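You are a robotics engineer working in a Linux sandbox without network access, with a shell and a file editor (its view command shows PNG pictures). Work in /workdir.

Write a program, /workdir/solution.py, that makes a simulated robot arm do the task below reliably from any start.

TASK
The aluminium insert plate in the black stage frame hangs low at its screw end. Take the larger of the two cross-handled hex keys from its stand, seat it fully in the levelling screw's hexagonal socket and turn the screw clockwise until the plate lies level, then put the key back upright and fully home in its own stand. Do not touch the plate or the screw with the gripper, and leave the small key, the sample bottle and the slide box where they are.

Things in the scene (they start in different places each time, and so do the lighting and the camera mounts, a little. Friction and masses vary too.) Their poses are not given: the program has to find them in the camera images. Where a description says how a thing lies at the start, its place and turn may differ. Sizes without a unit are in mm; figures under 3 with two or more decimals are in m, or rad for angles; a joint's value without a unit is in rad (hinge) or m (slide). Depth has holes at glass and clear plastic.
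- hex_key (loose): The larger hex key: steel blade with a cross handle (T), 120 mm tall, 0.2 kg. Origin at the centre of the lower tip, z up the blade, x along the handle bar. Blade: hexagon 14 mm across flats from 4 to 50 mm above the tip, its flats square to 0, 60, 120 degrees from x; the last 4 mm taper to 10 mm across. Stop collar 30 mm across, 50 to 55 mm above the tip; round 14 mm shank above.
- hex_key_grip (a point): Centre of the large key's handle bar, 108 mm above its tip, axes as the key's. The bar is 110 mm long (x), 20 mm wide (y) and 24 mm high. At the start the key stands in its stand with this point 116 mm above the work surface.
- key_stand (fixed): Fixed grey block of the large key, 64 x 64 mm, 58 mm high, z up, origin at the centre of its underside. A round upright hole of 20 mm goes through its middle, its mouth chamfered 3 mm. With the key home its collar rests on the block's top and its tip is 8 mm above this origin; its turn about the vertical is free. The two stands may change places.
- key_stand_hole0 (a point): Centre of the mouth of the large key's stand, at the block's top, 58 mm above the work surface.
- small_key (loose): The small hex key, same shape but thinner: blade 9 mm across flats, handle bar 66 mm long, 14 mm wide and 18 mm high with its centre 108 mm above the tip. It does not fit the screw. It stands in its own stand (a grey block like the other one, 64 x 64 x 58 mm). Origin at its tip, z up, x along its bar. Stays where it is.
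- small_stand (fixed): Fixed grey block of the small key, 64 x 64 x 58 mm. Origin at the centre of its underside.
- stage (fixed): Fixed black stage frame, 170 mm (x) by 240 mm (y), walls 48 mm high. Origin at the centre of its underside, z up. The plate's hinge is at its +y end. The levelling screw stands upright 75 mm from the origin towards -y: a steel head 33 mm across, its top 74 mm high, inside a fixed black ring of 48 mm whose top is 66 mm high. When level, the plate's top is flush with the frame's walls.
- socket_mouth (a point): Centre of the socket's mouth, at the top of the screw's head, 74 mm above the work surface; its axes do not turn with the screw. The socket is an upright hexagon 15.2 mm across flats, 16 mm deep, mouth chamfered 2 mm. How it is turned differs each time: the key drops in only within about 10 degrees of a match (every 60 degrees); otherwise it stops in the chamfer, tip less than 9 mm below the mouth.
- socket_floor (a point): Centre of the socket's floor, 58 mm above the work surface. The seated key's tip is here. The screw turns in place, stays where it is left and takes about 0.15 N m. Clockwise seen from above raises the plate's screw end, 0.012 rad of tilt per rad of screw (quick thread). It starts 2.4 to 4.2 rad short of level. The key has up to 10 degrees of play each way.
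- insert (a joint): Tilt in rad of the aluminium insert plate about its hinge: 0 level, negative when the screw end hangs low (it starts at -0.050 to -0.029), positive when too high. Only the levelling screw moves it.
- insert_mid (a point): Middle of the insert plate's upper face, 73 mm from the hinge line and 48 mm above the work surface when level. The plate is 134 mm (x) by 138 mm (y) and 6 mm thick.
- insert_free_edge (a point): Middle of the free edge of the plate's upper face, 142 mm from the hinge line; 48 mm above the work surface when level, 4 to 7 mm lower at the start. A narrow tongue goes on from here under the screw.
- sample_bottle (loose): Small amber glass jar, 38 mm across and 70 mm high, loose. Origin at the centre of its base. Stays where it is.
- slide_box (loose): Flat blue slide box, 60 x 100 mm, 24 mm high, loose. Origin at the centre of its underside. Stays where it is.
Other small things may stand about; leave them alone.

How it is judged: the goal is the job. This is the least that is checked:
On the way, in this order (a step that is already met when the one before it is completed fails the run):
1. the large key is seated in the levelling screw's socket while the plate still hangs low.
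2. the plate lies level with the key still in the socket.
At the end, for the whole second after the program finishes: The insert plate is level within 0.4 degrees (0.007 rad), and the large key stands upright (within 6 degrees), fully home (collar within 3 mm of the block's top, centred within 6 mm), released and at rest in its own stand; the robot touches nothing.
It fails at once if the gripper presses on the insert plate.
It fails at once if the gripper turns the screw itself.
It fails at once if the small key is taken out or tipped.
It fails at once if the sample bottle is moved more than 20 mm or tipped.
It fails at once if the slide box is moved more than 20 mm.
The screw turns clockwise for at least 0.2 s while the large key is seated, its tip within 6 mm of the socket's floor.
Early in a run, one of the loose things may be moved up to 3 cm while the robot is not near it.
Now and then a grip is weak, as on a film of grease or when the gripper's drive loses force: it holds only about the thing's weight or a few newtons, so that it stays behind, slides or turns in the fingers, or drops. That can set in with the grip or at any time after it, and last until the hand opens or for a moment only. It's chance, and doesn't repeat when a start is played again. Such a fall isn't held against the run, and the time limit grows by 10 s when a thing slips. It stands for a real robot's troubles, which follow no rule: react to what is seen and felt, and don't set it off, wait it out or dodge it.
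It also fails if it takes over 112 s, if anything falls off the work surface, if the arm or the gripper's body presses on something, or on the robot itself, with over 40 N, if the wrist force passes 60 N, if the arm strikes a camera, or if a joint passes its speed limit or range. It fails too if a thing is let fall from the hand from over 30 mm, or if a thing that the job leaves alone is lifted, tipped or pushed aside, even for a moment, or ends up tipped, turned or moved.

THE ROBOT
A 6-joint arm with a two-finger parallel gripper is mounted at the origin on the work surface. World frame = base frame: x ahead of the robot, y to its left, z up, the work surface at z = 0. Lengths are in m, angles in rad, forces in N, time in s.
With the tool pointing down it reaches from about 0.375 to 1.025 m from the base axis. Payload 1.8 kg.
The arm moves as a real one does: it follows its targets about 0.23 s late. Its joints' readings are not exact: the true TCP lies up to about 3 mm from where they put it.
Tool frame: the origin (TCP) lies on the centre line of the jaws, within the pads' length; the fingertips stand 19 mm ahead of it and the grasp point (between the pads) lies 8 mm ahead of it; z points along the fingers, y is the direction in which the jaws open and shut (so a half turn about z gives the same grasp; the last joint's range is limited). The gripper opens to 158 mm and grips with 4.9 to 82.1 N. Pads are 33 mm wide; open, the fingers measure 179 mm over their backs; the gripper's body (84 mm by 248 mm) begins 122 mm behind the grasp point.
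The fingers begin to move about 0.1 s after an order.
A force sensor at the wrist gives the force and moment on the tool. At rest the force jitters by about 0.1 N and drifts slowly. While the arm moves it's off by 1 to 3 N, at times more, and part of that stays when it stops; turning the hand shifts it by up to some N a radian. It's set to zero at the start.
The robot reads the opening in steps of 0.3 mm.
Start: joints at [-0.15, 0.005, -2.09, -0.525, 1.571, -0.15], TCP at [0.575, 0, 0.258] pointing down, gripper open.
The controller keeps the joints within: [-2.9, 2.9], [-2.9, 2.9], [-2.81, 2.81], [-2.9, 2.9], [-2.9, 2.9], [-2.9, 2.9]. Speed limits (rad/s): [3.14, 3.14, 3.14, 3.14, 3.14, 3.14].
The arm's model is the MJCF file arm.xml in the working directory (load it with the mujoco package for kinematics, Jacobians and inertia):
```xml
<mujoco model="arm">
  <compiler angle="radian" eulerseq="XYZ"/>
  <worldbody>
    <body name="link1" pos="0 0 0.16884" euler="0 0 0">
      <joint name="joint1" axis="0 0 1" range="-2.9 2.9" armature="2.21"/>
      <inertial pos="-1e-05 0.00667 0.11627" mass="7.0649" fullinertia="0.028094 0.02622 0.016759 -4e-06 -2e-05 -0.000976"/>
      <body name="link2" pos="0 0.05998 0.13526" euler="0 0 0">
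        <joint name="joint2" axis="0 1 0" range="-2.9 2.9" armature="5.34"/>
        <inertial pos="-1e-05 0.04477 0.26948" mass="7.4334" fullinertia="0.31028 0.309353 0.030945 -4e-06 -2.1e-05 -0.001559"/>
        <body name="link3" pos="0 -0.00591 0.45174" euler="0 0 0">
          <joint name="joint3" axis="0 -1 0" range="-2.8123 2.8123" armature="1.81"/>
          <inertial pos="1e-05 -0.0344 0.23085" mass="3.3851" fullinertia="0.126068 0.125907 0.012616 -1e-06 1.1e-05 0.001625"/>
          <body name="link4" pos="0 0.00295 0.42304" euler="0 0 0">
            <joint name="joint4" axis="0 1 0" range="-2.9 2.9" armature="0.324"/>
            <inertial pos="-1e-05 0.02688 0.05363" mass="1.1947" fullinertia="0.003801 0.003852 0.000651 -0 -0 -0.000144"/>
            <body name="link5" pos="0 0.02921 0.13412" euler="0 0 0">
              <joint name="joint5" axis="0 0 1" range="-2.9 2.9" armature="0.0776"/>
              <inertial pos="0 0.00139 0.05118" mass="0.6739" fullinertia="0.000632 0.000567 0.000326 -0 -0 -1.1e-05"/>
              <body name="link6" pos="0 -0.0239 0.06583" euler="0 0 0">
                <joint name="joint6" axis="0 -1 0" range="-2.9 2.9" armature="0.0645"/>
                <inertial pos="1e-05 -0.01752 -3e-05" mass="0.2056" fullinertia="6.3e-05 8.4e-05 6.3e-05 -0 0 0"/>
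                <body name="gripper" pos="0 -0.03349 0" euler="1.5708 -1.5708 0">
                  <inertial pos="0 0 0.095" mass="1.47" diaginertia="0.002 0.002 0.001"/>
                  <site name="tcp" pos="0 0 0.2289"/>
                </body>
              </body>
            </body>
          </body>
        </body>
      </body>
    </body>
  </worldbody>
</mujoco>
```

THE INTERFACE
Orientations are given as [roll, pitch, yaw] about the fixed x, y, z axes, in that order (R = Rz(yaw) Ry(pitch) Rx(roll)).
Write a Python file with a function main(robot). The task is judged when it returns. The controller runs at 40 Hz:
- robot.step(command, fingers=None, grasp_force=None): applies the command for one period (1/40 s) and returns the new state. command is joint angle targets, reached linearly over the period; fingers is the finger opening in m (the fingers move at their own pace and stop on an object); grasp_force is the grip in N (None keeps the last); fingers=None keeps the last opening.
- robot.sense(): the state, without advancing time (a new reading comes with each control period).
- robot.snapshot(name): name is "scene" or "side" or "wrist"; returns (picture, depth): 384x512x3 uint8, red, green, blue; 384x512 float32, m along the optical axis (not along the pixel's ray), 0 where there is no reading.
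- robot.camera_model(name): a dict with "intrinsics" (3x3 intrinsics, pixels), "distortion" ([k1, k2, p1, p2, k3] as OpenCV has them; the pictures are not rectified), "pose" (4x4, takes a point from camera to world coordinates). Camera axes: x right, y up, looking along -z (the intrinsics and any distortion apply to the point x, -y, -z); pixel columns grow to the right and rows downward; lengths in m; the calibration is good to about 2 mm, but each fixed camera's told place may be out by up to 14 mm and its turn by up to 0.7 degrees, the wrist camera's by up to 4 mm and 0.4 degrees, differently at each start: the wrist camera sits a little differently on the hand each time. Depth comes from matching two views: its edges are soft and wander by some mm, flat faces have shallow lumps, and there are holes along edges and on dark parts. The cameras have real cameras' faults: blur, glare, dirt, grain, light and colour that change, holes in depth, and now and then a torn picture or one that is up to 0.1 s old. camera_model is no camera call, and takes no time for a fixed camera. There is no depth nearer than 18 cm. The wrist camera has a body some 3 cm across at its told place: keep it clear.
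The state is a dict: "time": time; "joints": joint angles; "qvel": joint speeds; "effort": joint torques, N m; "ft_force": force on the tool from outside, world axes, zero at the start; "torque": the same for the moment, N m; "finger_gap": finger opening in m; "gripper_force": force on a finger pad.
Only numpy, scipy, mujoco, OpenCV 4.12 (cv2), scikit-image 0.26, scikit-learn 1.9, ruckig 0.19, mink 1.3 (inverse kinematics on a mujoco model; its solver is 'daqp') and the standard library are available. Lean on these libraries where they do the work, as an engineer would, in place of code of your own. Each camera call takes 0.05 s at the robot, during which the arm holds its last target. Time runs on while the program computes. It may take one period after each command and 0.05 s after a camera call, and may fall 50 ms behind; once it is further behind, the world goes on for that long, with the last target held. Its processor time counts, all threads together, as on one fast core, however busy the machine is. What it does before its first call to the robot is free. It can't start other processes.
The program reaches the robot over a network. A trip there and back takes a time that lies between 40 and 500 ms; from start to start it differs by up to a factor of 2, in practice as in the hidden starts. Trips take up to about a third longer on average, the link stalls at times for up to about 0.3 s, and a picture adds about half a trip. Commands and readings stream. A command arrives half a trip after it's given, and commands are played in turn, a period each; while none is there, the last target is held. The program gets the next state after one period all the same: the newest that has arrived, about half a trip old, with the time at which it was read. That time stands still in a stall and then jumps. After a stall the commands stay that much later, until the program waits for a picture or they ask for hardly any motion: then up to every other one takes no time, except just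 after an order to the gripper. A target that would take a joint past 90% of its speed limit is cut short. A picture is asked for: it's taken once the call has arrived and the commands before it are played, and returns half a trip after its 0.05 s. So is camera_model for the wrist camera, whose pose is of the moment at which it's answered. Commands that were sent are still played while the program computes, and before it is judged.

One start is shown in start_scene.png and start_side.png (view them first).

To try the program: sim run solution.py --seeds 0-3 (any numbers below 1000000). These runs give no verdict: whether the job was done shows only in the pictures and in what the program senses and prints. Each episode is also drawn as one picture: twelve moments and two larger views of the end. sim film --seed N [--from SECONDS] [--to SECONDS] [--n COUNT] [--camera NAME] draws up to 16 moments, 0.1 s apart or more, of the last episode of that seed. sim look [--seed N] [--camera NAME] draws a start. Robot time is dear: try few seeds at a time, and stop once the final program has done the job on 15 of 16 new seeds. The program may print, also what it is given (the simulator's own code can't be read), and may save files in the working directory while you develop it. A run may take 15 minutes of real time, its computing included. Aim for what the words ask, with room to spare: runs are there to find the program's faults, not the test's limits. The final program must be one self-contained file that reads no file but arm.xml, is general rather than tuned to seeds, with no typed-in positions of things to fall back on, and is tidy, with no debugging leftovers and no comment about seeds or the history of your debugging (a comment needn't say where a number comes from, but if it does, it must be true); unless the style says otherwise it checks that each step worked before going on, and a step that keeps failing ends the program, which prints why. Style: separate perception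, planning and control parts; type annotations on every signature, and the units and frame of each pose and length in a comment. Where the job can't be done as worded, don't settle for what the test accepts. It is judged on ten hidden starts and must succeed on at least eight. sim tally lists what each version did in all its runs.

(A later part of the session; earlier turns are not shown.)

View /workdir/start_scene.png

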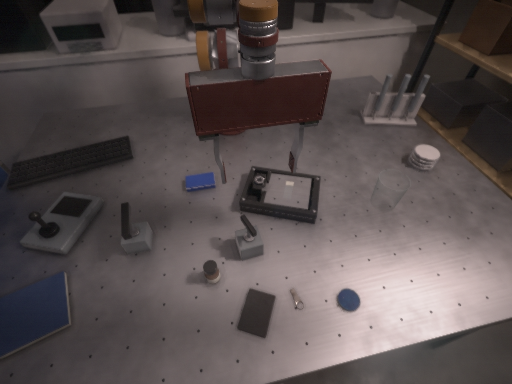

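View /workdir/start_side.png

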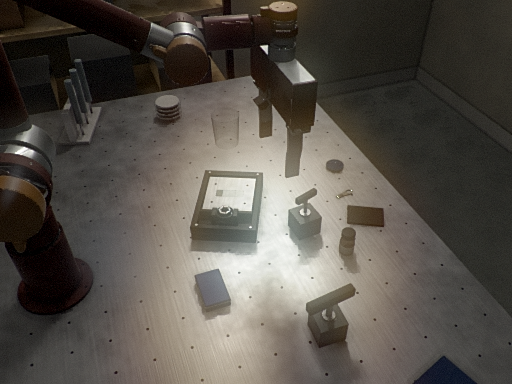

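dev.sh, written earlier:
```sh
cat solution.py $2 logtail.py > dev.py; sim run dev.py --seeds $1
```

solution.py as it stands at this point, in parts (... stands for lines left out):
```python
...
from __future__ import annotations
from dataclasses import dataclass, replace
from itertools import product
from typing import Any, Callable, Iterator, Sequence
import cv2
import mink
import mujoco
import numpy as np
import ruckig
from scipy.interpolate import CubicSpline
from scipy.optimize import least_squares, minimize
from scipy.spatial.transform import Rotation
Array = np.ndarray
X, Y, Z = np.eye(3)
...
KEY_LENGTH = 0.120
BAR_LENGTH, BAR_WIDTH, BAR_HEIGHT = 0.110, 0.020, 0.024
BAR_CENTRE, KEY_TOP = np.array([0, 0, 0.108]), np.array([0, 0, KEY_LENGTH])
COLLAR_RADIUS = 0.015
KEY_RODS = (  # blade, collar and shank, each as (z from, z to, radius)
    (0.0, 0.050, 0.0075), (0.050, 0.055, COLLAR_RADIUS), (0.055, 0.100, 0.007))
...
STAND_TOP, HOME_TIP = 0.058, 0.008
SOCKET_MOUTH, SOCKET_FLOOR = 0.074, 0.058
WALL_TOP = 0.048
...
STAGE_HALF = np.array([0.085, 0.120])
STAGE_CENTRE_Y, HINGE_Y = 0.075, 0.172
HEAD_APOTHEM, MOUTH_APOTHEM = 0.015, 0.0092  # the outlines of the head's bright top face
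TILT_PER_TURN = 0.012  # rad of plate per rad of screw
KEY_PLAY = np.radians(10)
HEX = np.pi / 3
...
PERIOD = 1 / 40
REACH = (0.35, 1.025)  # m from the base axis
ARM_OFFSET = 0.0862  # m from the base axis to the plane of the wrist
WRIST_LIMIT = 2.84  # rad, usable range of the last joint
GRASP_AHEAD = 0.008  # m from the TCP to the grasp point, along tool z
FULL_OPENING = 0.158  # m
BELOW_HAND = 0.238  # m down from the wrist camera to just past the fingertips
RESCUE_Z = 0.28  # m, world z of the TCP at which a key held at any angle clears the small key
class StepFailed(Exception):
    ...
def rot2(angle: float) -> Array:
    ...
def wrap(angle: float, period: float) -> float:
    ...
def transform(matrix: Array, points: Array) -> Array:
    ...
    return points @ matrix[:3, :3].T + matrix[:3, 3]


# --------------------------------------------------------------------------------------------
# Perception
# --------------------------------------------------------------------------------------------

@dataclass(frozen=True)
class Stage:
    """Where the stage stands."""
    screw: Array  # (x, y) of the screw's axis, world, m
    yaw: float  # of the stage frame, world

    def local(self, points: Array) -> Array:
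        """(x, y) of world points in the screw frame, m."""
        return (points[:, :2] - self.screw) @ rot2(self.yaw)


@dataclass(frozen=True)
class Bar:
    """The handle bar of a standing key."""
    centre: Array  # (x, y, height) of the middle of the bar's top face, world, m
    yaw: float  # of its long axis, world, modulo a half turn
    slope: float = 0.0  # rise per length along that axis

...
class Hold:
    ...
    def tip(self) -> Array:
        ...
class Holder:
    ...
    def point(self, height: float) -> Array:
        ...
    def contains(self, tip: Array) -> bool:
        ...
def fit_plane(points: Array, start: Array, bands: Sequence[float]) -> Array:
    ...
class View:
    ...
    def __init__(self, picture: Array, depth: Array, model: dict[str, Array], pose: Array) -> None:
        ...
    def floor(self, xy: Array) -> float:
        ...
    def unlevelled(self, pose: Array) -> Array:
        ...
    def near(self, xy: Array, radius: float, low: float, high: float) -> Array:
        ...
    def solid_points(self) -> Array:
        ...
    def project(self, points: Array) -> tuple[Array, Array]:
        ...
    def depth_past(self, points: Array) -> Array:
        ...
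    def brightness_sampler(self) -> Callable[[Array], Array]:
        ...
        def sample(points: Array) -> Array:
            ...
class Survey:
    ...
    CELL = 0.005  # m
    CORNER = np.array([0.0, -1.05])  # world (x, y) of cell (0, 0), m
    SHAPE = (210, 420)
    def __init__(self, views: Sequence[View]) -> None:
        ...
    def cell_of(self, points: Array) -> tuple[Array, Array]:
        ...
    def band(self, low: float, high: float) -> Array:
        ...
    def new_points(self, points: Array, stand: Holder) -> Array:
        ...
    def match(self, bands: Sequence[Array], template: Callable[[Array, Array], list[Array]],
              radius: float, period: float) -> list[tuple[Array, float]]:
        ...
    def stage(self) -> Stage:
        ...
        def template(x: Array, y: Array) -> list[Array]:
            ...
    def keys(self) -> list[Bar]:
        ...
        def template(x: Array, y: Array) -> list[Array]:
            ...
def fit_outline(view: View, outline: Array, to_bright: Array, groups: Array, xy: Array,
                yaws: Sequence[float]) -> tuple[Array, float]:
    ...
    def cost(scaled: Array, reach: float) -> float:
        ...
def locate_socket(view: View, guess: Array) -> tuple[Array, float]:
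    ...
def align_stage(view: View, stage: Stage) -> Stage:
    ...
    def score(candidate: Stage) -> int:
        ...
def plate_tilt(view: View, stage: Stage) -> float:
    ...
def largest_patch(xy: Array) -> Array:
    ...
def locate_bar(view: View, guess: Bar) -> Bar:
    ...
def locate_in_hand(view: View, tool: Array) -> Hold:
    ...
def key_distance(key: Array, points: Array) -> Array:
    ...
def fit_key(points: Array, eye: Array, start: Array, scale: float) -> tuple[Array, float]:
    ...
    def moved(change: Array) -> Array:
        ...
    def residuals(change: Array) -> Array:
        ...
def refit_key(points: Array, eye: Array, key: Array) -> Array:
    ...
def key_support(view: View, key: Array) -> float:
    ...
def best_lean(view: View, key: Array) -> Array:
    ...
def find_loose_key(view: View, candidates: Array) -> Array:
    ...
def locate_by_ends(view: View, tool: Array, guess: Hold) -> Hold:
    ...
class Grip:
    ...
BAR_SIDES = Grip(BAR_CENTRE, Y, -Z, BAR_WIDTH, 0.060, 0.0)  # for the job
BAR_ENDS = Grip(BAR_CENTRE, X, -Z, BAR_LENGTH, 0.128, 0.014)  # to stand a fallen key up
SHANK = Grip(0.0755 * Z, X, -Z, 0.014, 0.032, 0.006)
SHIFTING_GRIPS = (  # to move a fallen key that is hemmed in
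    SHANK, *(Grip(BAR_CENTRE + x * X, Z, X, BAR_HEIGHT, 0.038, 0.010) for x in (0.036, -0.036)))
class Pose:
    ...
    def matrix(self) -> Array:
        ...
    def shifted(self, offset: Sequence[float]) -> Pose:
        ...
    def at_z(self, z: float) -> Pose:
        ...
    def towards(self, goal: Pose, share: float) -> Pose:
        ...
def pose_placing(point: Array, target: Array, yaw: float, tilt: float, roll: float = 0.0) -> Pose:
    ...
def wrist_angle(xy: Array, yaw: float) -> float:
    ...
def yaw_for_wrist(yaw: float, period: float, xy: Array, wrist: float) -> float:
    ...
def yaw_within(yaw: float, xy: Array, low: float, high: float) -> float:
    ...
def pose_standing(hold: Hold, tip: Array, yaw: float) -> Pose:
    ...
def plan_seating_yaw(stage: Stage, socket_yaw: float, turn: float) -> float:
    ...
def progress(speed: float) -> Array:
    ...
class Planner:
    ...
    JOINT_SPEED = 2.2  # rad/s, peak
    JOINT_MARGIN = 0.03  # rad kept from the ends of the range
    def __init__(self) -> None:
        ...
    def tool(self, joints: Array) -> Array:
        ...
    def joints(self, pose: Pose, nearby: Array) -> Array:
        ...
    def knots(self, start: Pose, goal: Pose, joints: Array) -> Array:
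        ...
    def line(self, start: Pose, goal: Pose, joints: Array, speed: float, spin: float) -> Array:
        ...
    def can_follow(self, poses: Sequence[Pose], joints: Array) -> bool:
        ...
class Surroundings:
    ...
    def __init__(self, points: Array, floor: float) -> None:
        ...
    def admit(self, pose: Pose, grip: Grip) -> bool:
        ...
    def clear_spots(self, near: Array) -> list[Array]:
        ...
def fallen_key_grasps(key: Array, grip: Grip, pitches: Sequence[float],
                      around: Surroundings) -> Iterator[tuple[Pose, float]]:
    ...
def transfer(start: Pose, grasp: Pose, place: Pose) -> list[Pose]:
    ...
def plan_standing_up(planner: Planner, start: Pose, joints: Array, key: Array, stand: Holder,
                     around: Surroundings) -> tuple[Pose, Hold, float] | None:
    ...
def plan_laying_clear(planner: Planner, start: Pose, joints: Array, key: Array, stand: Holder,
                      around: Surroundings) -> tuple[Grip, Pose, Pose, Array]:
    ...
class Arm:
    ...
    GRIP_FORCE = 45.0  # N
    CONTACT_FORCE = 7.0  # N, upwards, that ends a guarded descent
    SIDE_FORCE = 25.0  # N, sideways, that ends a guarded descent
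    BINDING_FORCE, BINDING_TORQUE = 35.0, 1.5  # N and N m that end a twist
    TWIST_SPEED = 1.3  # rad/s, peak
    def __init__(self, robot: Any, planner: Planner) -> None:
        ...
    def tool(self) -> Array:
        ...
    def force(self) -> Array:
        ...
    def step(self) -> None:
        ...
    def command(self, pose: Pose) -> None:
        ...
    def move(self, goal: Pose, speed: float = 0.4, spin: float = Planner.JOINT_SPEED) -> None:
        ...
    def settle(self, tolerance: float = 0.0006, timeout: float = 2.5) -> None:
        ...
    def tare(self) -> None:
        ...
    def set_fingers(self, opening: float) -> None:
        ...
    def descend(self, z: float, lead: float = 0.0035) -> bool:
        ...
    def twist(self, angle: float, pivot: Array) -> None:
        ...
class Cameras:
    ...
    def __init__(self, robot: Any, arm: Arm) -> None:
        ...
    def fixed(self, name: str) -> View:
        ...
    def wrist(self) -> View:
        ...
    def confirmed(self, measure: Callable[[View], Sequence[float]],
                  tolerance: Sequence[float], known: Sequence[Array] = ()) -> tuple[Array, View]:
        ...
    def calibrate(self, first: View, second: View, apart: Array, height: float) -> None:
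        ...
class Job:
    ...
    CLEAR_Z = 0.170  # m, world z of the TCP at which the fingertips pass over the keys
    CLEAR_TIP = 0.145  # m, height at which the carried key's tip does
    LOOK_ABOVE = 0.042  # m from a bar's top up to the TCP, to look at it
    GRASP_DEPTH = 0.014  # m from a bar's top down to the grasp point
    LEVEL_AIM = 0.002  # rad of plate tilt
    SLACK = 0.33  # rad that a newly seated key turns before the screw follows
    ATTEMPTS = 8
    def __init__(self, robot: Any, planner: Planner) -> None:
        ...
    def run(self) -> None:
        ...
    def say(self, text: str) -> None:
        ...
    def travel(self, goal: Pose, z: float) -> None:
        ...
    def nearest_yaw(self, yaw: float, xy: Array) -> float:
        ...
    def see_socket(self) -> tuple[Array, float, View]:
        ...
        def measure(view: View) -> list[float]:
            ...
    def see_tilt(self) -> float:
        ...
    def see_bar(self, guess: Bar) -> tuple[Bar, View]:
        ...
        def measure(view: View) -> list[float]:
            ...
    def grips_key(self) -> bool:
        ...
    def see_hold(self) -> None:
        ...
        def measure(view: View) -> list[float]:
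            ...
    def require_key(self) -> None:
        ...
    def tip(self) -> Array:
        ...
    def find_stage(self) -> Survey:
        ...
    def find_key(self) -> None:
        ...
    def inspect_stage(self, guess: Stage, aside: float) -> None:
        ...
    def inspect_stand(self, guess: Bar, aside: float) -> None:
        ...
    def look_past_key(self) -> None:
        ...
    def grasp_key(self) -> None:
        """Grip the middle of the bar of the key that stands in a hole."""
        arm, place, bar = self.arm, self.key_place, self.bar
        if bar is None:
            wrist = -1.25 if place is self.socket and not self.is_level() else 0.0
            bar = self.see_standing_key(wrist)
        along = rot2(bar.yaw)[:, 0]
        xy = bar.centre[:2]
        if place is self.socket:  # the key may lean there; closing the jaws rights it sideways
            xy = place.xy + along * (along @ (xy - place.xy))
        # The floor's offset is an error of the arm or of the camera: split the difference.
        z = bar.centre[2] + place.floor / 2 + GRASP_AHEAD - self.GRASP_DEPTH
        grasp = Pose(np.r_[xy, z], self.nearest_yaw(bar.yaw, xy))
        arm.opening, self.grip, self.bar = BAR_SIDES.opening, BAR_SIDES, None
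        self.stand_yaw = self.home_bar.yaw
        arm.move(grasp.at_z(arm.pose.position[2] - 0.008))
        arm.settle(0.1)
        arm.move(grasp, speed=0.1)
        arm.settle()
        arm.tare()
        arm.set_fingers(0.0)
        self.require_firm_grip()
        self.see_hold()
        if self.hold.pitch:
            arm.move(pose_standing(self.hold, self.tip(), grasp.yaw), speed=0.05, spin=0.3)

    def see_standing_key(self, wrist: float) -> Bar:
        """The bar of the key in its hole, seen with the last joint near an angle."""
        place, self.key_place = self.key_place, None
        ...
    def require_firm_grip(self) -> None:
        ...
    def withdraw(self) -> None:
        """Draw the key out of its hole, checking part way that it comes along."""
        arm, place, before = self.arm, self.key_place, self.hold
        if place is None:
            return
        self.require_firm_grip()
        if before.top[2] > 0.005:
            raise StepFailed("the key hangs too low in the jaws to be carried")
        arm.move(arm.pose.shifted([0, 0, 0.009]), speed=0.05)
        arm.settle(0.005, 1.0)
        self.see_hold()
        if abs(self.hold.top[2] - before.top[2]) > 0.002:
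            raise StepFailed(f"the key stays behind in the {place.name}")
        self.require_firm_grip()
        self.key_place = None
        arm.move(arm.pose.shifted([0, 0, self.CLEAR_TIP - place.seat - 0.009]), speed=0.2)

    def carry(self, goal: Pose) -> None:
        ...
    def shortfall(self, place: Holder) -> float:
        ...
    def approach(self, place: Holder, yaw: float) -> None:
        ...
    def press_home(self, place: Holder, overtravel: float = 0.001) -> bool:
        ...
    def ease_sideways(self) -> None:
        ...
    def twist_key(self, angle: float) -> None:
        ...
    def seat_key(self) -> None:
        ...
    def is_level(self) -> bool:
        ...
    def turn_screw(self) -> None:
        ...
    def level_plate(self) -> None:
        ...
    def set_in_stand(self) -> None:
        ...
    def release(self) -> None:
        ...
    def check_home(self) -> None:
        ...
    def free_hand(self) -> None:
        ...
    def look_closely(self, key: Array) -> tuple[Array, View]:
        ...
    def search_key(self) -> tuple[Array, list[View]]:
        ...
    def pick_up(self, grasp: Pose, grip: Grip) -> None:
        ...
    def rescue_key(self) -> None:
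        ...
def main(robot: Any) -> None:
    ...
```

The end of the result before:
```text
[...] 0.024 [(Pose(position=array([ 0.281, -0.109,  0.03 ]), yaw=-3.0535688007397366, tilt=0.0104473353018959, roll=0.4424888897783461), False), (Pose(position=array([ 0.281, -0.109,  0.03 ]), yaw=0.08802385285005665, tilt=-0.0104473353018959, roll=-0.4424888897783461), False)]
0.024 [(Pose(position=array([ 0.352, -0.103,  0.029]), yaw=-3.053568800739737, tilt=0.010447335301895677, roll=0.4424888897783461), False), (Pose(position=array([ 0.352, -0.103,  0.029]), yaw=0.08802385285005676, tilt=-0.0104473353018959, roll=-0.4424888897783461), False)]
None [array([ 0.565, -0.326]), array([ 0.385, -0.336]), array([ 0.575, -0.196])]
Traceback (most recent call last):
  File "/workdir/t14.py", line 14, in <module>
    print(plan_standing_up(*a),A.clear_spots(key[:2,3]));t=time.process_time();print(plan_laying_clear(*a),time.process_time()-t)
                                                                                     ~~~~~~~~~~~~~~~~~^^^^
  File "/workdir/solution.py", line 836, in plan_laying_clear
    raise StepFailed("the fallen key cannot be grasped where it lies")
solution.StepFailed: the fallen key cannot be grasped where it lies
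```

```bash
cd /workdir; rm data/r_*; (bash dev.sh 50,51,53 drop2.py; bash dev.sh 25 drop.py) | grep -v "printed\|drawn"
```

```text
seed 50: ran (80.52 s, 2.31 s of it while the program computed)
  peaks (forces smoothed over 0.04 s; joint_speed as a share of its limit): {'wrist_N': 9.15, 'joint_speed': 0.69}
      8.2 s  socket at [0.6158 0.0507] m, plate tilt -0.0387 rad
     12.0 s  large key at [ 0.5492 -0.3996] m
     26.0 s  the key is -1.3 mm above its seat in the socket, pressing with 0 N
     30.7 s  plate tilt -0.0011 rad after a turn of 3.55 rad
     35.6 s  setback: the key is not between the jaws
     43.2 s  the key's tip is at [ 0.546 -0.207  0.019] m, its z along [ 0.46 -0.89 -0.06]
     43.2 s  the key is hemmed in: moving it to a clear spot
     72.9 s  the key is -1.3 mm above its seat in the stand, pressing with 0 N
     79.0 s  the key stands [-0.7 -1.4  0. ] mm from where it was found
     79.0 s  done: the plate is level and the key is home
    data/r_27381.pkl
seed 51: ran (64.09 s, 2.15 s of it while the program computed)
  peaks (forces smoothed over 0.04 s; joint_speed as a share of its limit): {'wrist_N': 17.7, 'joint_speed': 0.71}
      7.9 s  socket at [ 0.6425 -0.0226] m, plate tilt -0.0418 rad
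     11.6 s  large key at [ 0.4283 -0.0792] m
     25.0 s  the key is 0.4 mm above its seat in the socket, pressing with 10 N
     29.8 s  plate tilt -0.0013 rad after a turn of 3.81 rad
     34.8 s  setback: the key is not between the jaws
     41.7 s  the key's tip is at [ 0.652 -0.027  0.053] m, its z along [-0.16 -0.04  0.99]
     49.7 s  the key's tip has moved [10.3  0.  -1. ] mm in the tool frame
     54.1 s  the key's tip has moved [ 5.5  0.  -0.7] mm in the tool frame
     57.1 s  the key is 0.8 mm above its seat in the stand, pressing with 9 N
     62.6 s  the key stands [-0.3 -0.3  0. ] mm from where it was found
     62.6 s  done: the plate is level and the key is home
    data/r_27385.pkl
seed 53: ran (65.53 s, 2.17 s of it while the program computed)
  peaks (forces smoothed over 0.04 s; joint_speed as a share of its limit): {'wrist_N': 21.38, 'joint_speed': 0.69}
      8.4 s  socket at [0.535  0.0951] m, plate tilt -0.0430 rad
     12.0 s  large key at [ 0.5359 -0.2377] m
     25.7 s  the key is -0.1 mm above its seat in the socket, pressing with 12 N
     31.1 s  plate tilt -0.0017 rad after a turn of 3.92 rad
     35.4 s  setback: the key is not between the jaws
     42.5 s  the key's tip is at [0.528 0.097 0.063] m, its z along [ 0.42 -0.19  0.89]
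     49.7 s  the key's tip has moved [12.9 -0.  -0.2] mm in the tool frame
     54.1 s  the key's tip has moved [ 4.1  0.  -0.5] mm in the tool frame
     58.4 s  the key is -0.1 mm above its seat in the stand, pressing with 7 N
     64.0 s  the key stands [ 1.  -0.4  0. ] mm from where it was found
     64.0 s  done: the plate is level and the key is home
    data/r_27384.pkl
3 run
seed 25: stopped at 112.01 s: out of time (112.01 s, 5.16 s of it while the program computed)
  peaks (forces smoothed over 0.04 s; joint_speed as a share of its limit): {'wrist_N': 8.31, 'joint_speed': 0.69}
      9.8 s  socket at [0.5154 0.0269] m, plate tilt -0.0403 rad
     15.6 s  large key at [ 0.3639 -0.3854] m
     24.7 s  setback: the key is not between the jaws
     33.5 s  the key's tip is at [ 0.369 -0.309  0.007] m, its z along [0.19 0.95 0.23]
     33.5 s  the key is hemmed in: moving it to a clear spot
     71.5 s  the key is -1.1 mm above its seat in the stand, pressing with -0 N
     95.8 s  the key is -1.3 mm above its seat in the socket, pressing with 3 N
    101.1 s  plate tilt -0.0016 rad after a turn of 3.69 rad
1 run
```

```bash
cd /workdir; python - <<'E'
import ast,re
s=open('solution.py').read();t=ast.parse(s)
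for n in ast.walk(t):
    if isinstance(n,ast.FunctionDef):
        if n.returns is None or any(a.annotation is None and a.arg!='self' for a in n.args.args):print('annot',n.name)
names={n.name for n in ast.walk(t) if isinstance(n,(ast.FunctionDef,ast.ClassDef))}|{n.id for n in ast.walk(t) if isinstance(n,ast.Name) and isinstance(n.ctx,ast.Store)}|{a.name.split('.')[0] for n in ast.walk(t) if isinstance(n,(ast.Import,ast.ImportFrom)) for a in n.names}
print([n for n in names if len(re.findall(r'\b'+n+r'\b',s))<2]);print(len(s.splitlines()))
E
grep -n -i "seed\|debug" solution.py; md5sum solution.py; sim run solution.py --seeds 100-107 | grep -v "printed"
```

```text
['annotations', 'numpy', 'main']
1506
1485e84798d9534637a06359c00bbf9a  solution.py
seed 100: ran (49.46 s, 0.75 s of it while the program computed)
  peaks (forces smoothed over 0.04 s; joint_speed as a share of its limit): {'wrist_N': 12.06, 'joint_speed': 0.69}
      8.1 s  socket at [0.4783 0.1996] m, plate tilt -0.0465 rad
     12.0 s  large key at [ 0.44   -0.0499] m
     26.9 s  the key is -0.9 mm above its seat in the socket, pressing with 8 N
     32.1 s  plate tilt 0.0004 rad after a turn of 4.20 rad
     44.9 s  the key is -0.1 mm above its seat in the stand, pressing with 9 N
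     48.1 s  the key stands [ 1.2 -0.5  0. ] mm from where it was found
     48.1 s  done: the plate is level and the key is home
seed 101: ran (66.25 s, 0.76 s of it while the program computed)
  peaks (forces smoothed over 0.04 s; joint_speed as a share of its limit): {'wrist_N': 9.79, 'joint_speed': 0.69}
      9.4 s  socket at [0.4962 0.0741] m, plate tilt -0.0317 rad
     13.5 s  large key at [ 0.5496 -0.2854] m
     30.1 s  the key is -0.6 mm above its seat in the socket, pressing with 7 N
     34.9 s  plate tilt -0.0018 rad after a turn of 2.97 rad
     37.7 s  the key's tip has moved [0.  0.  4.4] mm in the tool frame
     37.7 s  setback: the key stays behind in the socket
     39.7 s  the key is 0.7 mm above its seat in the socket, pressing with 7 N
     61.4 s  the key is 0.5 mm above its seat in the stand, pressing with 8 N
     64.8 s  the key stands [ 1.5 -1.  -0. ] mm from where it was found
     64.8 s  done: the plate is level and the key is home
seed 102: ran (49.22 s, 0.98 s of it while the program computed)
  peaks (forces smoothed over 0.04 s; joint_speed as a share of its limit): {'wrist_N': 13.4, 'joint_speed': 0.69}
      8.9 s  socket at [0.5123 0.0184] m, plate tilt -0.0384 rad
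     13.0 s  large key at [ 0.4567 -0.3387] m
     27.5 s  the key is -0.8 mm above its seat in the socket, pressing with 8 N
     32.2 s  plate tilt -0.0004 rad after a turn of 3.53 rad
     44.3 s  the key is -0.1 mm above its seat in the stand, pressing with 8 N
     47.8 s  the key stands [ 1.1 -0.9  0. ] mm from where it was found
     47.8 s  done: the plate is level and the key is home
seed 103: ran (58.41 s, 0.87 s of it while the program computed)
  peaks (forces smoothed over 0.04 s; joint_speed as a share of its limit): {'wrist_N': 10.24, 'joint_speed': 0.69}
      9.9 s  socket at [0.5449 0.1882] m, plate tilt -0.0488 rad
     14.2 s  large key at [ 0.5778 -0.2042] m
     30.6 s  the key is -1.5 mm above its seat in the socket, pressing with -0 N
     36.4 s  plate tilt -0.0021 rad after a turn of 4.40 rad
     38.9 s  plate tilt 0.0010 rad after a turn of 0.18 rad
     53.0 s  the key is -1.0 mm above its seat in the stand, pressing with 0 N
     56.9 s  the key stands [ 0.4 -0.5 -0. ] mm from where it was found
     56.9 s  done: the plate is level and the key is home
seed 104: ran (48.74 s, 0.96 s of it while the program computed)
  peaks (forces smoothed over 0.04 s; joint_speed as a share of its limit): {'wrist_N': 13.29, 'joint_speed': 0.69}
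      8.1 s  socket at [0.5394 0.0488] m, plate tilt -0.0325 rad
     11.7 s  large key at [ 0.4938 -0.1171] m
     25.9 s  the key is -0.5 mm above its seat in the socket, pressing with 10 N
     30.2 s  plate tilt 0.0002 rad after a turn of 3.04 rad
     42.0 s  the key is 0.1 mm above its seat in the stand, pressing with 9 N
     47.3 s  the key stands [ 1.  -0.6 -0. ] mm from where it was found
     47.3 s  done: the plate is level and the key is home
seed 105: ran (51.68 s, 0.97 s of it while the program computed)
  peaks (forces smoothed over 0.04 s; joint_speed as a share of its limit): {'wrist_N': 25.68, 'joint_speed': 0.68}
      9.0 s  socket at [0.5795 0.0489] m, plate tilt -0.0377 rad
     13.3 s  large key at [ 0.558 -0.256] m
     28.8 s  the key is 1.2 mm above its seat in the socket, pressing with 19 N
     33.7 s  plate tilt 0.0017 rad after a turn of 3.47 rad
     46.6 s  the key is 1.9 mm above its seat in the stand, pressing with 20 N
     50.2 s  the key stands [ 2.  -1.1 -0. ] mm from where it was found
     50.2 s  done: the plate is level and the key is home
seed 106: ran (53.16 s, 1.04 s of it while the program computed)
  peaks (forces smoothed over 0.04 s; joint_speed as a share of its limit): {'wrist_N': 11.54, 'joint_speed': 0.69}
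      8.5 s  socket at [0.5435 0.1539] m, plate tilt -0.0459 rad
     12.2 s  large key at [ 0.6743 -0.0486] m
     27.1 s  the key is -0.8 mm above its seat in the socket, pressing with 8 N
     32.5 s  plate tilt -0.0006 rad after a turn of 4.15 rad
     46.3 s  the key is -0.3 mm above its seat in the stand, pressing with 8 N
     51.7 s  the key stands [ 0.8 -0.   0. ] mm from where it was found
     51.7 s  done: the plate is level and the key is home
seed 107: ran (59.4 s, 1.01 s of it while the program computed)
  peaks (forces smoothed over 0.04 s; joint_speed as a share of its limit): {'wrist_N': 25.85, 'joint_speed': 0.69}
     10.9 s  socket at [ 0.4864 -0.0037] m, plate tilt -0.0377 rad
     14.6 s  large key at [ 0.5073 -0.1553] m
     17.9 s  setback: the grip is weak (14 N)
     36.9 s  the key is 0.4 mm above its seat in the socket, pressing with 16 N
     41.8 s  plate tilt 0.0009 rad after a turn of 3.47 rad
     54.0 s  the key is 0.8 mm above its seat in the stand, pressing with 15 N
     58.0 s  the key stands [ 1.6 -0.8  0. ] mm from where it was found
     58.0 s  done: the plate is level and the key is home
seed 100 drawn, picture: /workdir/pics/film_70_100.png
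seed 101 drawn, picture: /workdir/pics/film_70_101.png
seed 102 drawn, picture: /workdir/pics/film_70_102.png
seed 103 drawn, picture: /workdir/pics/film_70_103.png
seed 104 drawn, picture: /workdir/pics/film_70_104.png
seed 105 drawn, picture: /workdir/pics/film_70_105.png
seed 106 drawn, picture: /workdir/pics/film_70_106.png
seed 107 drawn, picture: /workdir/pics/film_70_107.png
8 run
```

```bash
cd /workdir; python - <<'E'
s=open('solution.py').read()
def sub(a,b):
    global s
    assert a in s,a
    s=s.replace(a,b)
sub("@dataclass(frozen=True)\nclass Holder","@dataclass\nclass Holder")
sub('''        self.see_hold()
        if self.hold.pitch:
''','''        self.see_hold()
        bias = self.shortfall(place)
        if place is self.stand and abs(bias) < 0.003:  # the key is home: this is the depth's error
            self.stand.floor += bias
            self.socket.floor += bias
        if self.hold.pitch:
''')
open('solution.py','w').write(s)
E
md5sum solution.py; sim run solution.py --seeds 200-207 | grep -v "printed"
```

```text
a94336d7ced10235c0f9fc52e7e0f759  solution.py
seed 200: ran (47.84 s, 0.78 s of it while the program computed)
  peaks (forces smoothed over 0.04 s; joint_speed as a share of its limit): {'wrist_N': 11.36, 'joint_speed': 0.69}
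      7.7 s  socket at [0.6054 0.0961] m, plate tilt -0.0458 rad
     11.1 s  large key at [ 0.5791 -0.0762] m
     25.6 s  the key is -0.7 mm above its seat in the socket, pressing with 8 N
     31.2 s  plate tilt 0.0002 rad after a turn of 4.14 rad
     43.2 s  the key is -0.0 mm above its seat in the stand, pressing with 8 N
     46.5 s  the key stands [ 1.1 -0.1  0. ] mm from where it was found
     46.5 s  done: the plate is level and the key is home
seed 201: ran (48.93 s, 1.03 s of it while the program computed)
  peaks (forces smoothed over 0.04 s; joint_speed as a share of its limit): {'wrist_N': 14.17, 'joint_speed': 0.69}
      8.2 s  socket at [0.5968 0.1426] m, plate tilt -0.0487 rad
     11.7 s  large key at [ 0.5278 -0.1644] m
     26.4 s  the key is -0.8 mm above its seat in the socket, pressing with 8 N
     31.6 s  plate tilt -0.0011 rad after a turn of 4.39 rad
     44.4 s  the key is -0.0 mm above its seat in the stand, pressing with 8 N
     47.5 s  the key stands [ 0.7 -0.6 -0. ] mm from where it was found
     47.5 s  done: the plate is level and the key is home
seed 202: ran (51.51 s, 0.98 s of it while the program computed)
  peaks (forces smoothed over 0.04 s; joint_speed as a share of its limit): {'wrist_N': 8.46, 'joint_speed': 0.69}
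      8.7 s  socket at [ 0.5071 -0.0158] m, plate tilt -0.0404 rad
     14.1 s  large key at [ 0.6044 -0.2586] m
     29.3 s  the key is -0.8 mm above its seat in the socket, pressing with 8 N
     34.2 s  plate tilt -0.0006 rad after a turn of 3.69 rad
     46.8 s  the key is 0.0 mm above its seat in the stand, pressing with 8 N
     50.0 s  the key stands [ 1.1 -0.9 -0. ] mm from where it was found
     50.0 s  done: the plate is level and the key is home
seed 203: ran (65.38 s, 0.95 s of it while the program computed)
  peaks (forces smoothed over 0.04 s; joint_speed as a share of its limit): {'wrist_N': 11.93, 'joint_speed': 0.69}
     10.0 s  socket at [0.6041 0.1694] m, plate tilt -0.0388 rad
     14.5 s  large key at [ 0.5422 -0.1493] m
     18.0 s  setback: the grip is weak (22 N)
     39.3 s  the key is -0.5 mm above its seat in the socket, pressing with 8 N
     45.0 s  plate tilt -0.0006 rad after a turn of 3.56 rad
     59.7 s  the key is 0.0 mm above its seat in the stand, pressing with 9 N
     63.9 s  the key stands [ 1.  -0.6  0. ] mm from where it was found
     63.9 s  done: the plate is level and the key is home
seed 204: ran (51.08 s, 0.92 s of it while the program computed)
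  peaks (forces smoothed over 0.04 s; joint_speed as a share of its limit): {'wrist_N': 7.81, 'joint_speed': 0.69}
      8.7 s  socket at [0.5495 0.2045] m, plate tilt -0.0347 rad
     12.7 s  large key at [ 0.5886 -0.1084] m
     28.8 s  the key is -0.9 mm above its seat in the socket, pressing with 7 N
     33.4 s  plate tilt 0.0003 rad after a turn of 3.22 rad
     46.1 s  the key is -0.0 mm above its seat in the stand, pressing with 8 N
     49.6 s  the key stands [ 1.7 -0.2 -0. ] mm from where it was found
     49.6 s  done: the plate is level and the key is home
seed 205: ran (50.44 s, 1.12 s of it while the program computed)
  peaks (forces smoothed over 0.04 s; joint_speed as a share of its limit): {'wrist_N': 16.63, 'joint_speed': 0.69}
      8.3 s  socket at [0.5881 0.1814] m, plate tilt -0.0487 rad
     11.8 s  large key at [ 0.5557 -0.0962] m
     26.3 s  the key is -0.7 mm above its seat in the socket, pressing with 8 N
     31.6 s  plate tilt -0.0011 rad after a turn of 4.39 rad
     44.1 s  the key is 0.0 mm above its seat in the stand, pressing with 8 N
     49.0 s  the key stands [ 0.9 -0.1 -0. ] mm from where it was found
     49.0 s  done: the plate is level and the key is home
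seed 206: ran (72.24 s, 0.9 s of it while the program computed)
  peaks (forces smoothed over 0.04 s; joint_speed as a share of its limit): {'wrist_N': 14.76, 'joint_speed': 0.69}
      9.5 s  socket at [0.5068 0.128 ] m, plate tilt -0.0383 rad
     14.1 s  large key at [ 0.5227 -0.3437] m
     31.9 s  the key is -0.9 mm above its seat in the socket, pressing with 7 N
     37.0 s  plate tilt -0.0004 rad after a turn of 3.52 rad
     40.5 s  the key's tip has moved [-3.7  0.   2.9] mm in the tool frame
     40.5 s  setback: the key stays behind in the socket
     66.4 s  the key is 0.0 mm above its seat in the stand, pressing with 8 N
     70.8 s  the key stands [ 1.9 -0.3  0. ] mm from where it was found
     70.8 s  done: the plate is level and the key is home
seed 207: ran (47.34 s, 0.88 s of it while the program computed)
  peaks (forces smoothed over 0.04 s; joint_speed as a share of its limit): {'wrist_N': 17.24, 'joint_speed': 0.69}
      7.8 s  socket at [ 0.5376 -0.0133] m, plate tilt -0.0482 rad
     11.3 s  large key at [ 0.5731 -0.3124] m
     25.2 s  the key is -0.6 mm above its seat in the socket, pressing with 9 N
     30.5 s  plate tilt -0.0011 rad after a turn of 4.35 rad
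     42.9 s  the key is 0.0 mm above its seat in the stand, pressing with 8 N
     45.9 s  the key stands [ 0.8 -0.7  0. ] mm from where it was found
     45.9 s  done: the plate is level and the key is home
seed 200 drawn, picture: /workdir/pics/film_78_200.png
seed 201 drawn, picture: /workdir/pics/film_78_201.png
seed 202 drawn, picture: /workdir/pics/film_78_202.png
seed 203 drawn, picture: /workdir/pics/film_78_203.png
seed 204 drawn, picture: /workdir/pics/film_78_204.png
seed 205 drawn, picture: /workdir/pics/film_78_205.png
seed 206 drawn, picture: /workdir/pics/film_78_206.png
seed 207 drawn, picture: /workdir/pics/film_78_207.png
8 run
```

```bash
cd /workdir; sim run solution.py --seeds 208-215 | grep -v "printed\|drawn"; sim tally | tail -8; python -c "
import cv2,glob,numpy as np
t=[]
for s in range(200,216):
    im=cv2.imread(glob.glob(f'pics/film_*_{s}.png')[0]);t.append(cv2.resize(im[675:,600:],(480,360),interpolation=cv2.INTER_AREA))
cv2.imwrite('m.png',np.vstack([np.hstack(t[i:i+4]) for i in range(0,16,4)]))"
```

View /workdir/m.png

```text
seed 208: ran (59.08 s, 1.03 s of it while the program computed)
  peaks (forces smoothed over 0.04 s; joint_speed as a share of its limit): {'wrist_N': 15.1, 'joint_speed': 0.69}
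      9.9 s  socket at [0.6073 0.023 ] m, plate tilt -0.0358 rad
     14.6 s  large key at [ 0.5399 -0.2566] m
     32.0 s  the key is -0.6 mm above its seat in the socket, pressing with 9 N
     37.2 s  plate tilt 0.0013 rad after a turn of 3.31 rad
     51.6 s  the key is 0.0 mm above its seat in the stand, pressing with 9 N
     57.5 s  the key stands [ 0.4 -1.2  0.1] mm from where it was found
     57.5 s  done: the plate is level and the key is home
seed 209: ran (56.17 s, 0.92 s of it while the program computed)
  peaks (forces smoothed over 0.04 s; joint_speed as a share of its limit): {'wrist_N': 15.52, 'joint_speed': 0.69}
      9.2 s  socket at [0.4587 0.1431] m, plate tilt -0.0326 rad
     13.5 s  large key at [ 0.4314 -0.2367] m
     29.6 s  the key is -0.6 mm above its seat in the socket, pressing with 9 N
     34.2 s  plate tilt -0.0021 rad after a turn of 3.05 rad
     36.5 s  plate tilt -0.0012 rad after a turn of 0.17 rad
     49.9 s  the key is 0.0 mm above its seat in the stand, pressing with 9 N
     54.7 s  the key stands [ 1.1 -0.8 -0. ] mm from where it was found
     54.7 s  done: the plate is level and the key is home
seed 210: ran (49.58 s, 0.95 s of it while the program computed)
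  peaks (forces smoothed over 0.04 s; joint_speed as a share of its limit): {'wrist_N': 16.31, 'joint_speed': 0.69}
      8.6 s  socket at [0.6239 0.0096] m, plate tilt -0.0486 rad
     12.4 s  large key at [ 0.4466 -0.2822] m
     27.1 s  the key is -0.4 mm above its seat in the socket, pressing with 9 N
     32.5 s  plate tilt 0.0003 rad after a turn of 4.38 rad
     44.8 s  the key is 0.0 mm above its seat in the stand, pressing with 8 N
     48.2 s  the key stands [ 1.3 -1.   0.1] mm from where it was found
     48.2 s  done: the plate is level and the key is home
seed 211: ran (47.77 s, 0.86 s of it while the program computed)
  peaks (forces smoothed over 0.04 s; joint_speed as a share of its limit): {'wrist_N': 14.04, 'joint_speed': 0.69}
      9.2 s  socket at [0.4785 0.0964] m, plate tilt -0.0300 rad
     12.7 s  large key at [ 0.5647 -0.0049] m
     27.1 s  the key is -0.8 mm above its seat in the socket, pressing with 8 N
     31.2 s  plate tilt -0.0003 rad after a turn of 2.83 rad
     43.1 s  the key is -0.0 mm above its seat in the stand, pressing with 7 N
     46.3 s  the key stands [ 0.8 -0.1  0. ] mm from where it was found
     46.3 s  done: the plate is level and the key is home
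seed 212: ran (49.81 s, 0.92 s of it while the program computed)
  peaks (forces smoothed over 0.04 s; joint_speed as a share of its limit): {'wrist_N': 8.35, 'joint_speed': 0.69}
      8.1 s  socket at [0.625  0.0279] m, plate tilt -0.0345 rad
     12.6 s  large key at [ 0.4624 -0.3015] m
     26.7 s  the key is -1.0 mm above its seat in the socket, pressing with 2 N
     31.1 s  plate tilt -0.0014 rad after a turn of 3.21 rad
     43.1 s  the key is 0.1 mm above its seat in the stand, pressing with 8 N
     48.3 s  the key stands [ 1.2 -0.9 -0.1] mm from where it was found
     48.3 s  done: the plate is level and the key is home
seed 213: ran (52.55 s, 0.93 s of it while the program computed)
  peaks (forces smoothed over 0.04 s; joint_speed as a share of its limit): {'wrist_N': 18.71, 'joint_speed': 0.69}
     10.2 s  socket at [0.4587 0.0717] m, plate tilt -0.0440 rad
     13.8 s  large key at [ 0.5195 -0.0585] m
     29.2 s  the key is -0.5 mm above its seat in the socket, pressing with 13 N
     34.5 s  plate tilt -0.0000 rad after a turn of 4.00 rad
     47.7 s  the key is -0.0 mm above its seat in the stand, pressing with 8 N
     51.1 s  the key stands [ 0.9 -0.   0. ] mm from where it was found
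     51.1 s  done: the plate is level and the key is home
seed 214: ran (55.52 s, 1.07 s of it while the program computed)
  peaks (forces smoothed over 0.04 s; joint_speed as a share of its limit): {'wrist_N': 11.58, 'joint_speed': 0.69}
     10.5 s  socket at [0.4886 0.0567] m, plate tilt -0.0296 rad
     14.6 s  large key at [ 0.4103 -0.2379] m
     31.7 s  the key is -0.9 mm above its seat in the socket, pressing with 9 N
     36.3 s  plate tilt -0.0002 rad after a turn of 2.80 rad
     50.1 s  the key is -0.0 mm above its seat in the stand, pressing with 9 N
     54.1 s  the key stands [ 1.1 -0.5  0. ] mm from where it was found
     54.1 s  done: the plate is level and the key is home
seed 215: ran (48.4 s, 0.9 s of it while the program computed)
  peaks (forces smoothed over 0.04 s; joint_speed as a share of its limit): {'wrist_N': 14.73, 'joint_speed': 0.69}
      8.4 s  socket at [0.6151 0.0378] m, plate tilt -0.0439 rad
     11.9 s  large key at [ 0.4399 -0.0772] m
     26.2 s  the key is -1.1 mm above its seat in the socket, pressing with 6 N
     31.4 s  plate tilt -0.0012 rad after a turn of 3.99 rad
     43.7 s  the key is 0.0 mm above its seat in the stand, pressing with 9 N
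     47.0 s  the key stands [ 1.8 -0.7  0. ] mm from where it was found
     47.0 s  done: the plate is level and the key is home
8 run
version 11, dev.py: 4 runs, on seeds 44-47; peak wrist force 21 N, highest fall 0 mm, largest shift of a thing to be left alone 0 mm
version 12, dev.py: 2 runs, on seeds 50-51; peak wrist force 26 N, highest fall 98 mm, largest shift of a thing to be left alone 30 mm
version 13, dev.py: 1 runs, on seeds 52; peak wrist force 4 N, highest fall 62 mm, largest shift of a thing to be left alone 25 mm
version 14, dev.py: 1 runs, on seeds 43; peak wrist force 12 N, highest fall 0 mm, largest shift of a thing to be left alone 0 mm
version 15, dev.py: 3 runs, on seeds 50-51,53; peak wrist force 21 N, highest fall 98 mm, largest shift of a thing to be left alone 0 mm
version 16, dev.py: 1 runs, on seeds 25; peak wrist force 8 N, highest fall 64 mm, largest shift of a thing to be left alone 52 mm
version 17, solution.py: 8 runs, on seeds 100-107; peak wrist force 26 N, highest fall 0 mm, largest shift of a thing to be left alone 0 mm
version 18, solution.py as it stands: 16 runs, on seeds 200-215; peak wrist force 19 N, highest fall 0 mm, largest shift of a thing to be left alone 0 mm
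```

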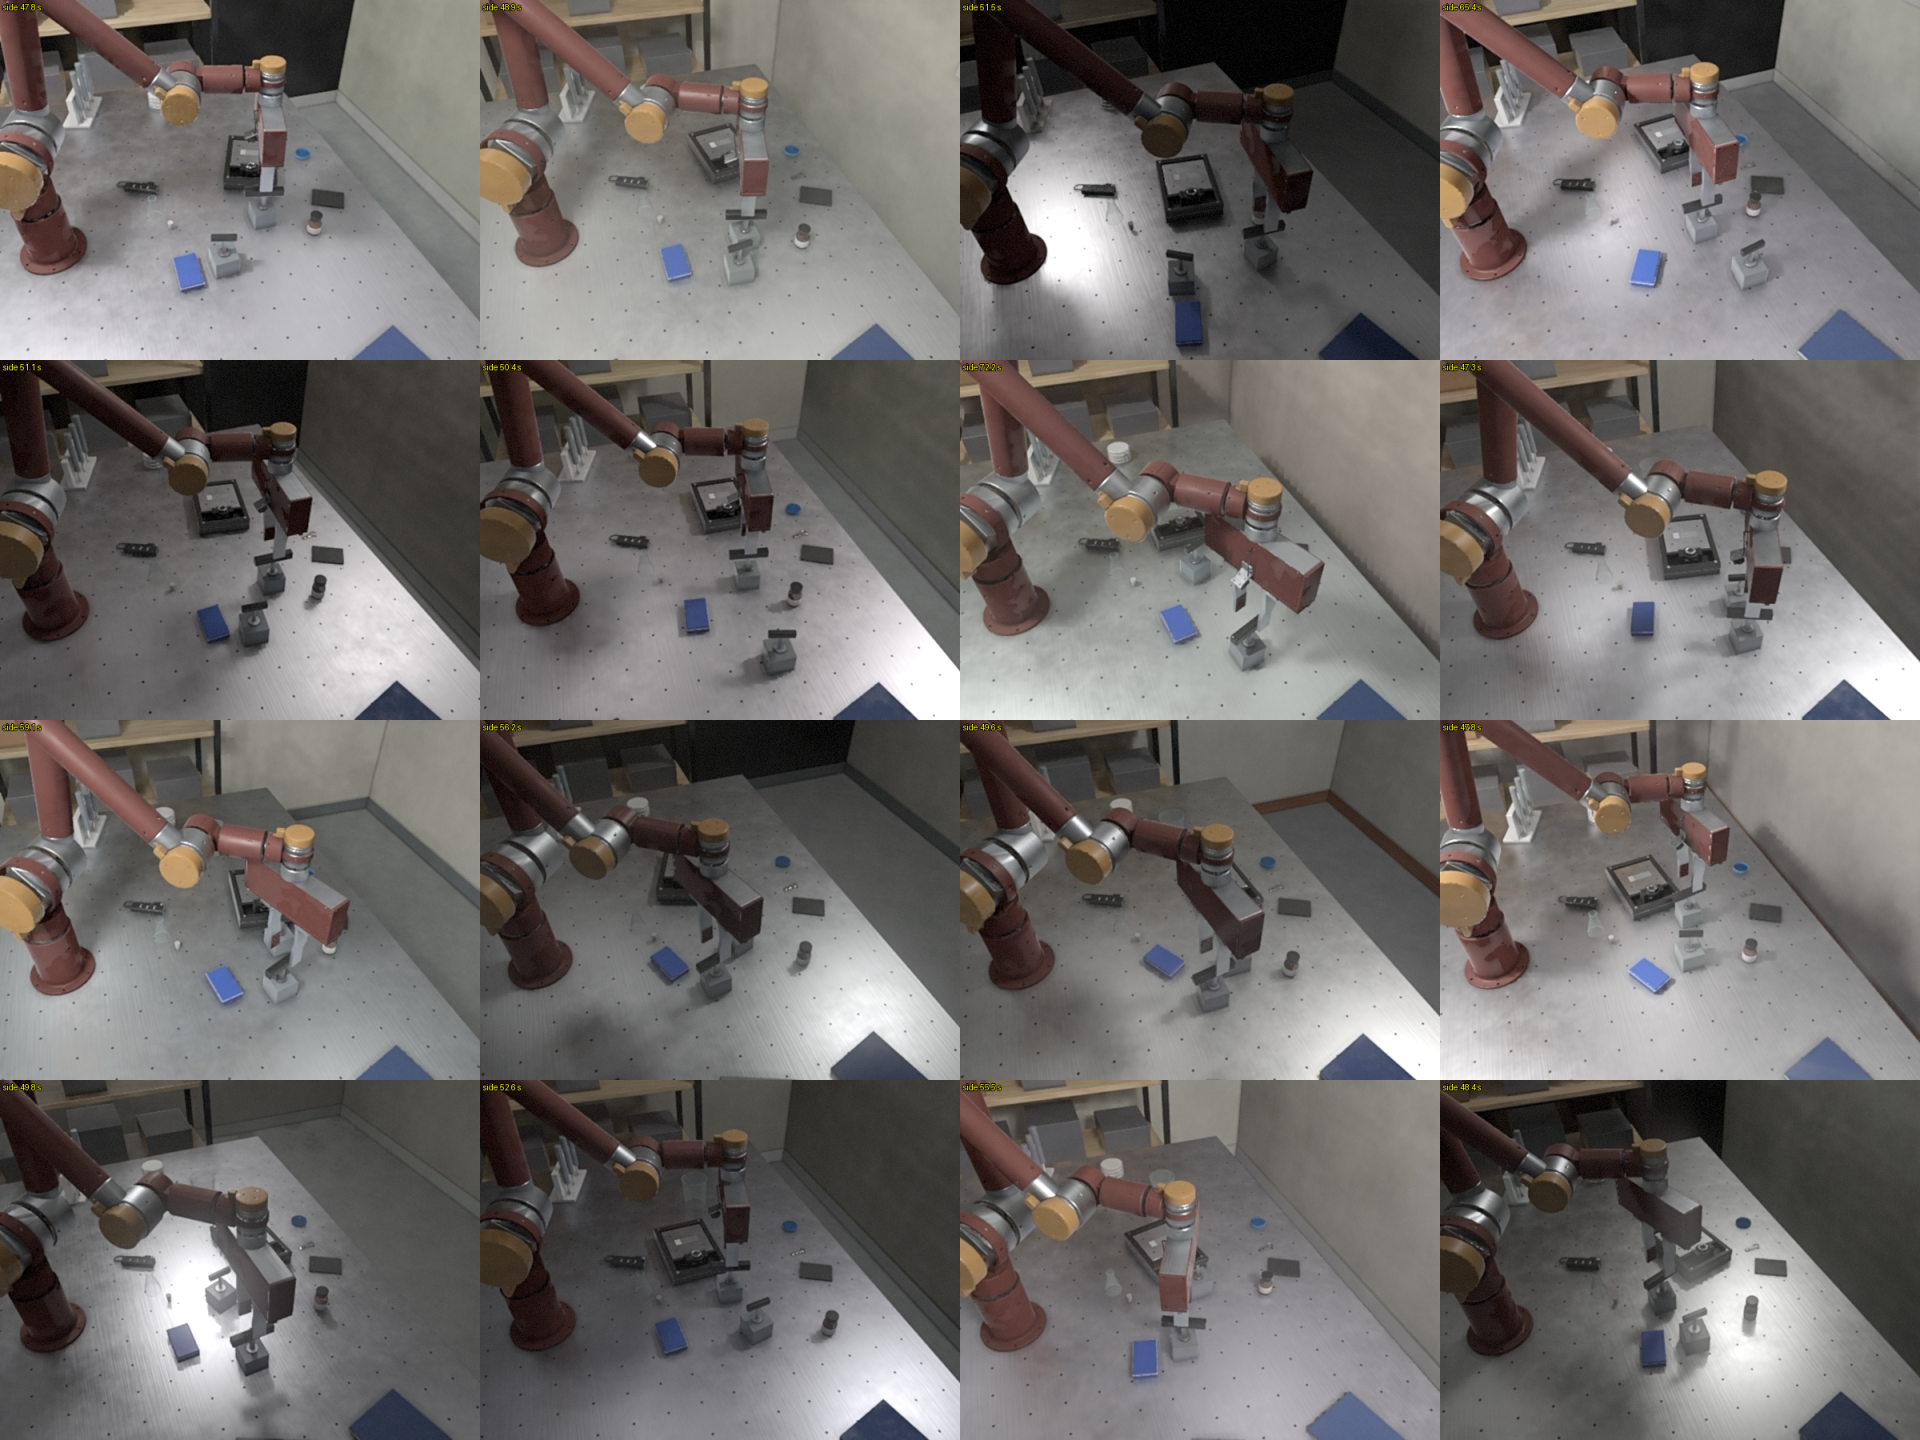

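```bash
cd /workdir; sim tally; mkdir -p dev && mv data *.png.bak t[0-9]*.py edit*.py probe*.py base.py util.py lg.py logtail.py drop*.py force*.py verify.py dev.py dev.sh m.png d[0-9].png dev/ 2>/dev/null; rm -rf __pycache__; ls; md5sum solution.py
```

```text
versions 1-6: 27 runs
version 7, dev.py: 14 runs, on seeds 22,27,30-41; peak wrist force 17 N, highest fall 0 mm, largest shift of a thing to be left alone 0 mm
version 8, dev.py: 3 runs, on seeds 20,24-25; peak wrist force 4 N, highest fall 121 mm, largest shift of a thing to be left alone 30 mm
version 9, dev.py: 4 runs, on seeds 20,24,30-31; peak wrist force 19 N, highest fall 123 mm, largest shift of a thing to be left alone 9 mm
version 10, dev.py: 2 runs, on seeds 42-43; peak wrist force 12 N, highest fall 0 mm, largest shift of a thing to be left alone 0 mm
version 11, dev.py: 4 runs, on seeds 44-47; peak wrist force 21 N, highest fall 0 mm, largest shift of a thing to be left alone 0 mm
version 12, dev.py: 2 runs, on seeds 50-51; peak wrist force 26 N, highest fall 98 mm, largest shift of a thing to be left alone 30 mm
version 13, dev.py: 1 runs, on seeds 52; peak wrist force 4 N, highest fall 62 mm, largest shift of a thing to be left alone 25 mm
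version 14, dev.py: 1 runs, on seeds 43; peak wrist force 12 N, highest fall 0 mm, largest shift of a thing to be left alone 0 mm
version 15, dev.py: 3 runs, on seeds 50-51,53; peak wrist force 21 N, highest fall 98 mm, largest shift of a thing to be left alone 0 mm
version 16, dev.py: 1 runs, on seeds 25; peak wrist force 8 N, highest fall 64 mm, largest shift of a thing to be left alone 52 mm
version 17, solution.py: 8 runs, on seeds 100-107; peak wrist force 26 N, highest fall 0 mm, largest shift of a thing to be left alone 0 mm
version 18, solution.py as it stands: 16 runs, on seeds 200-215; peak wrist force 19 N, highest fall 0 mm, largest shift of a thing to be left alone 0 mm
arm.xml
dev
pics
solution.py
start_scene.png
start_side.png
a94336d7ced10235c0f9fc52e7e0f759  solution.py
```

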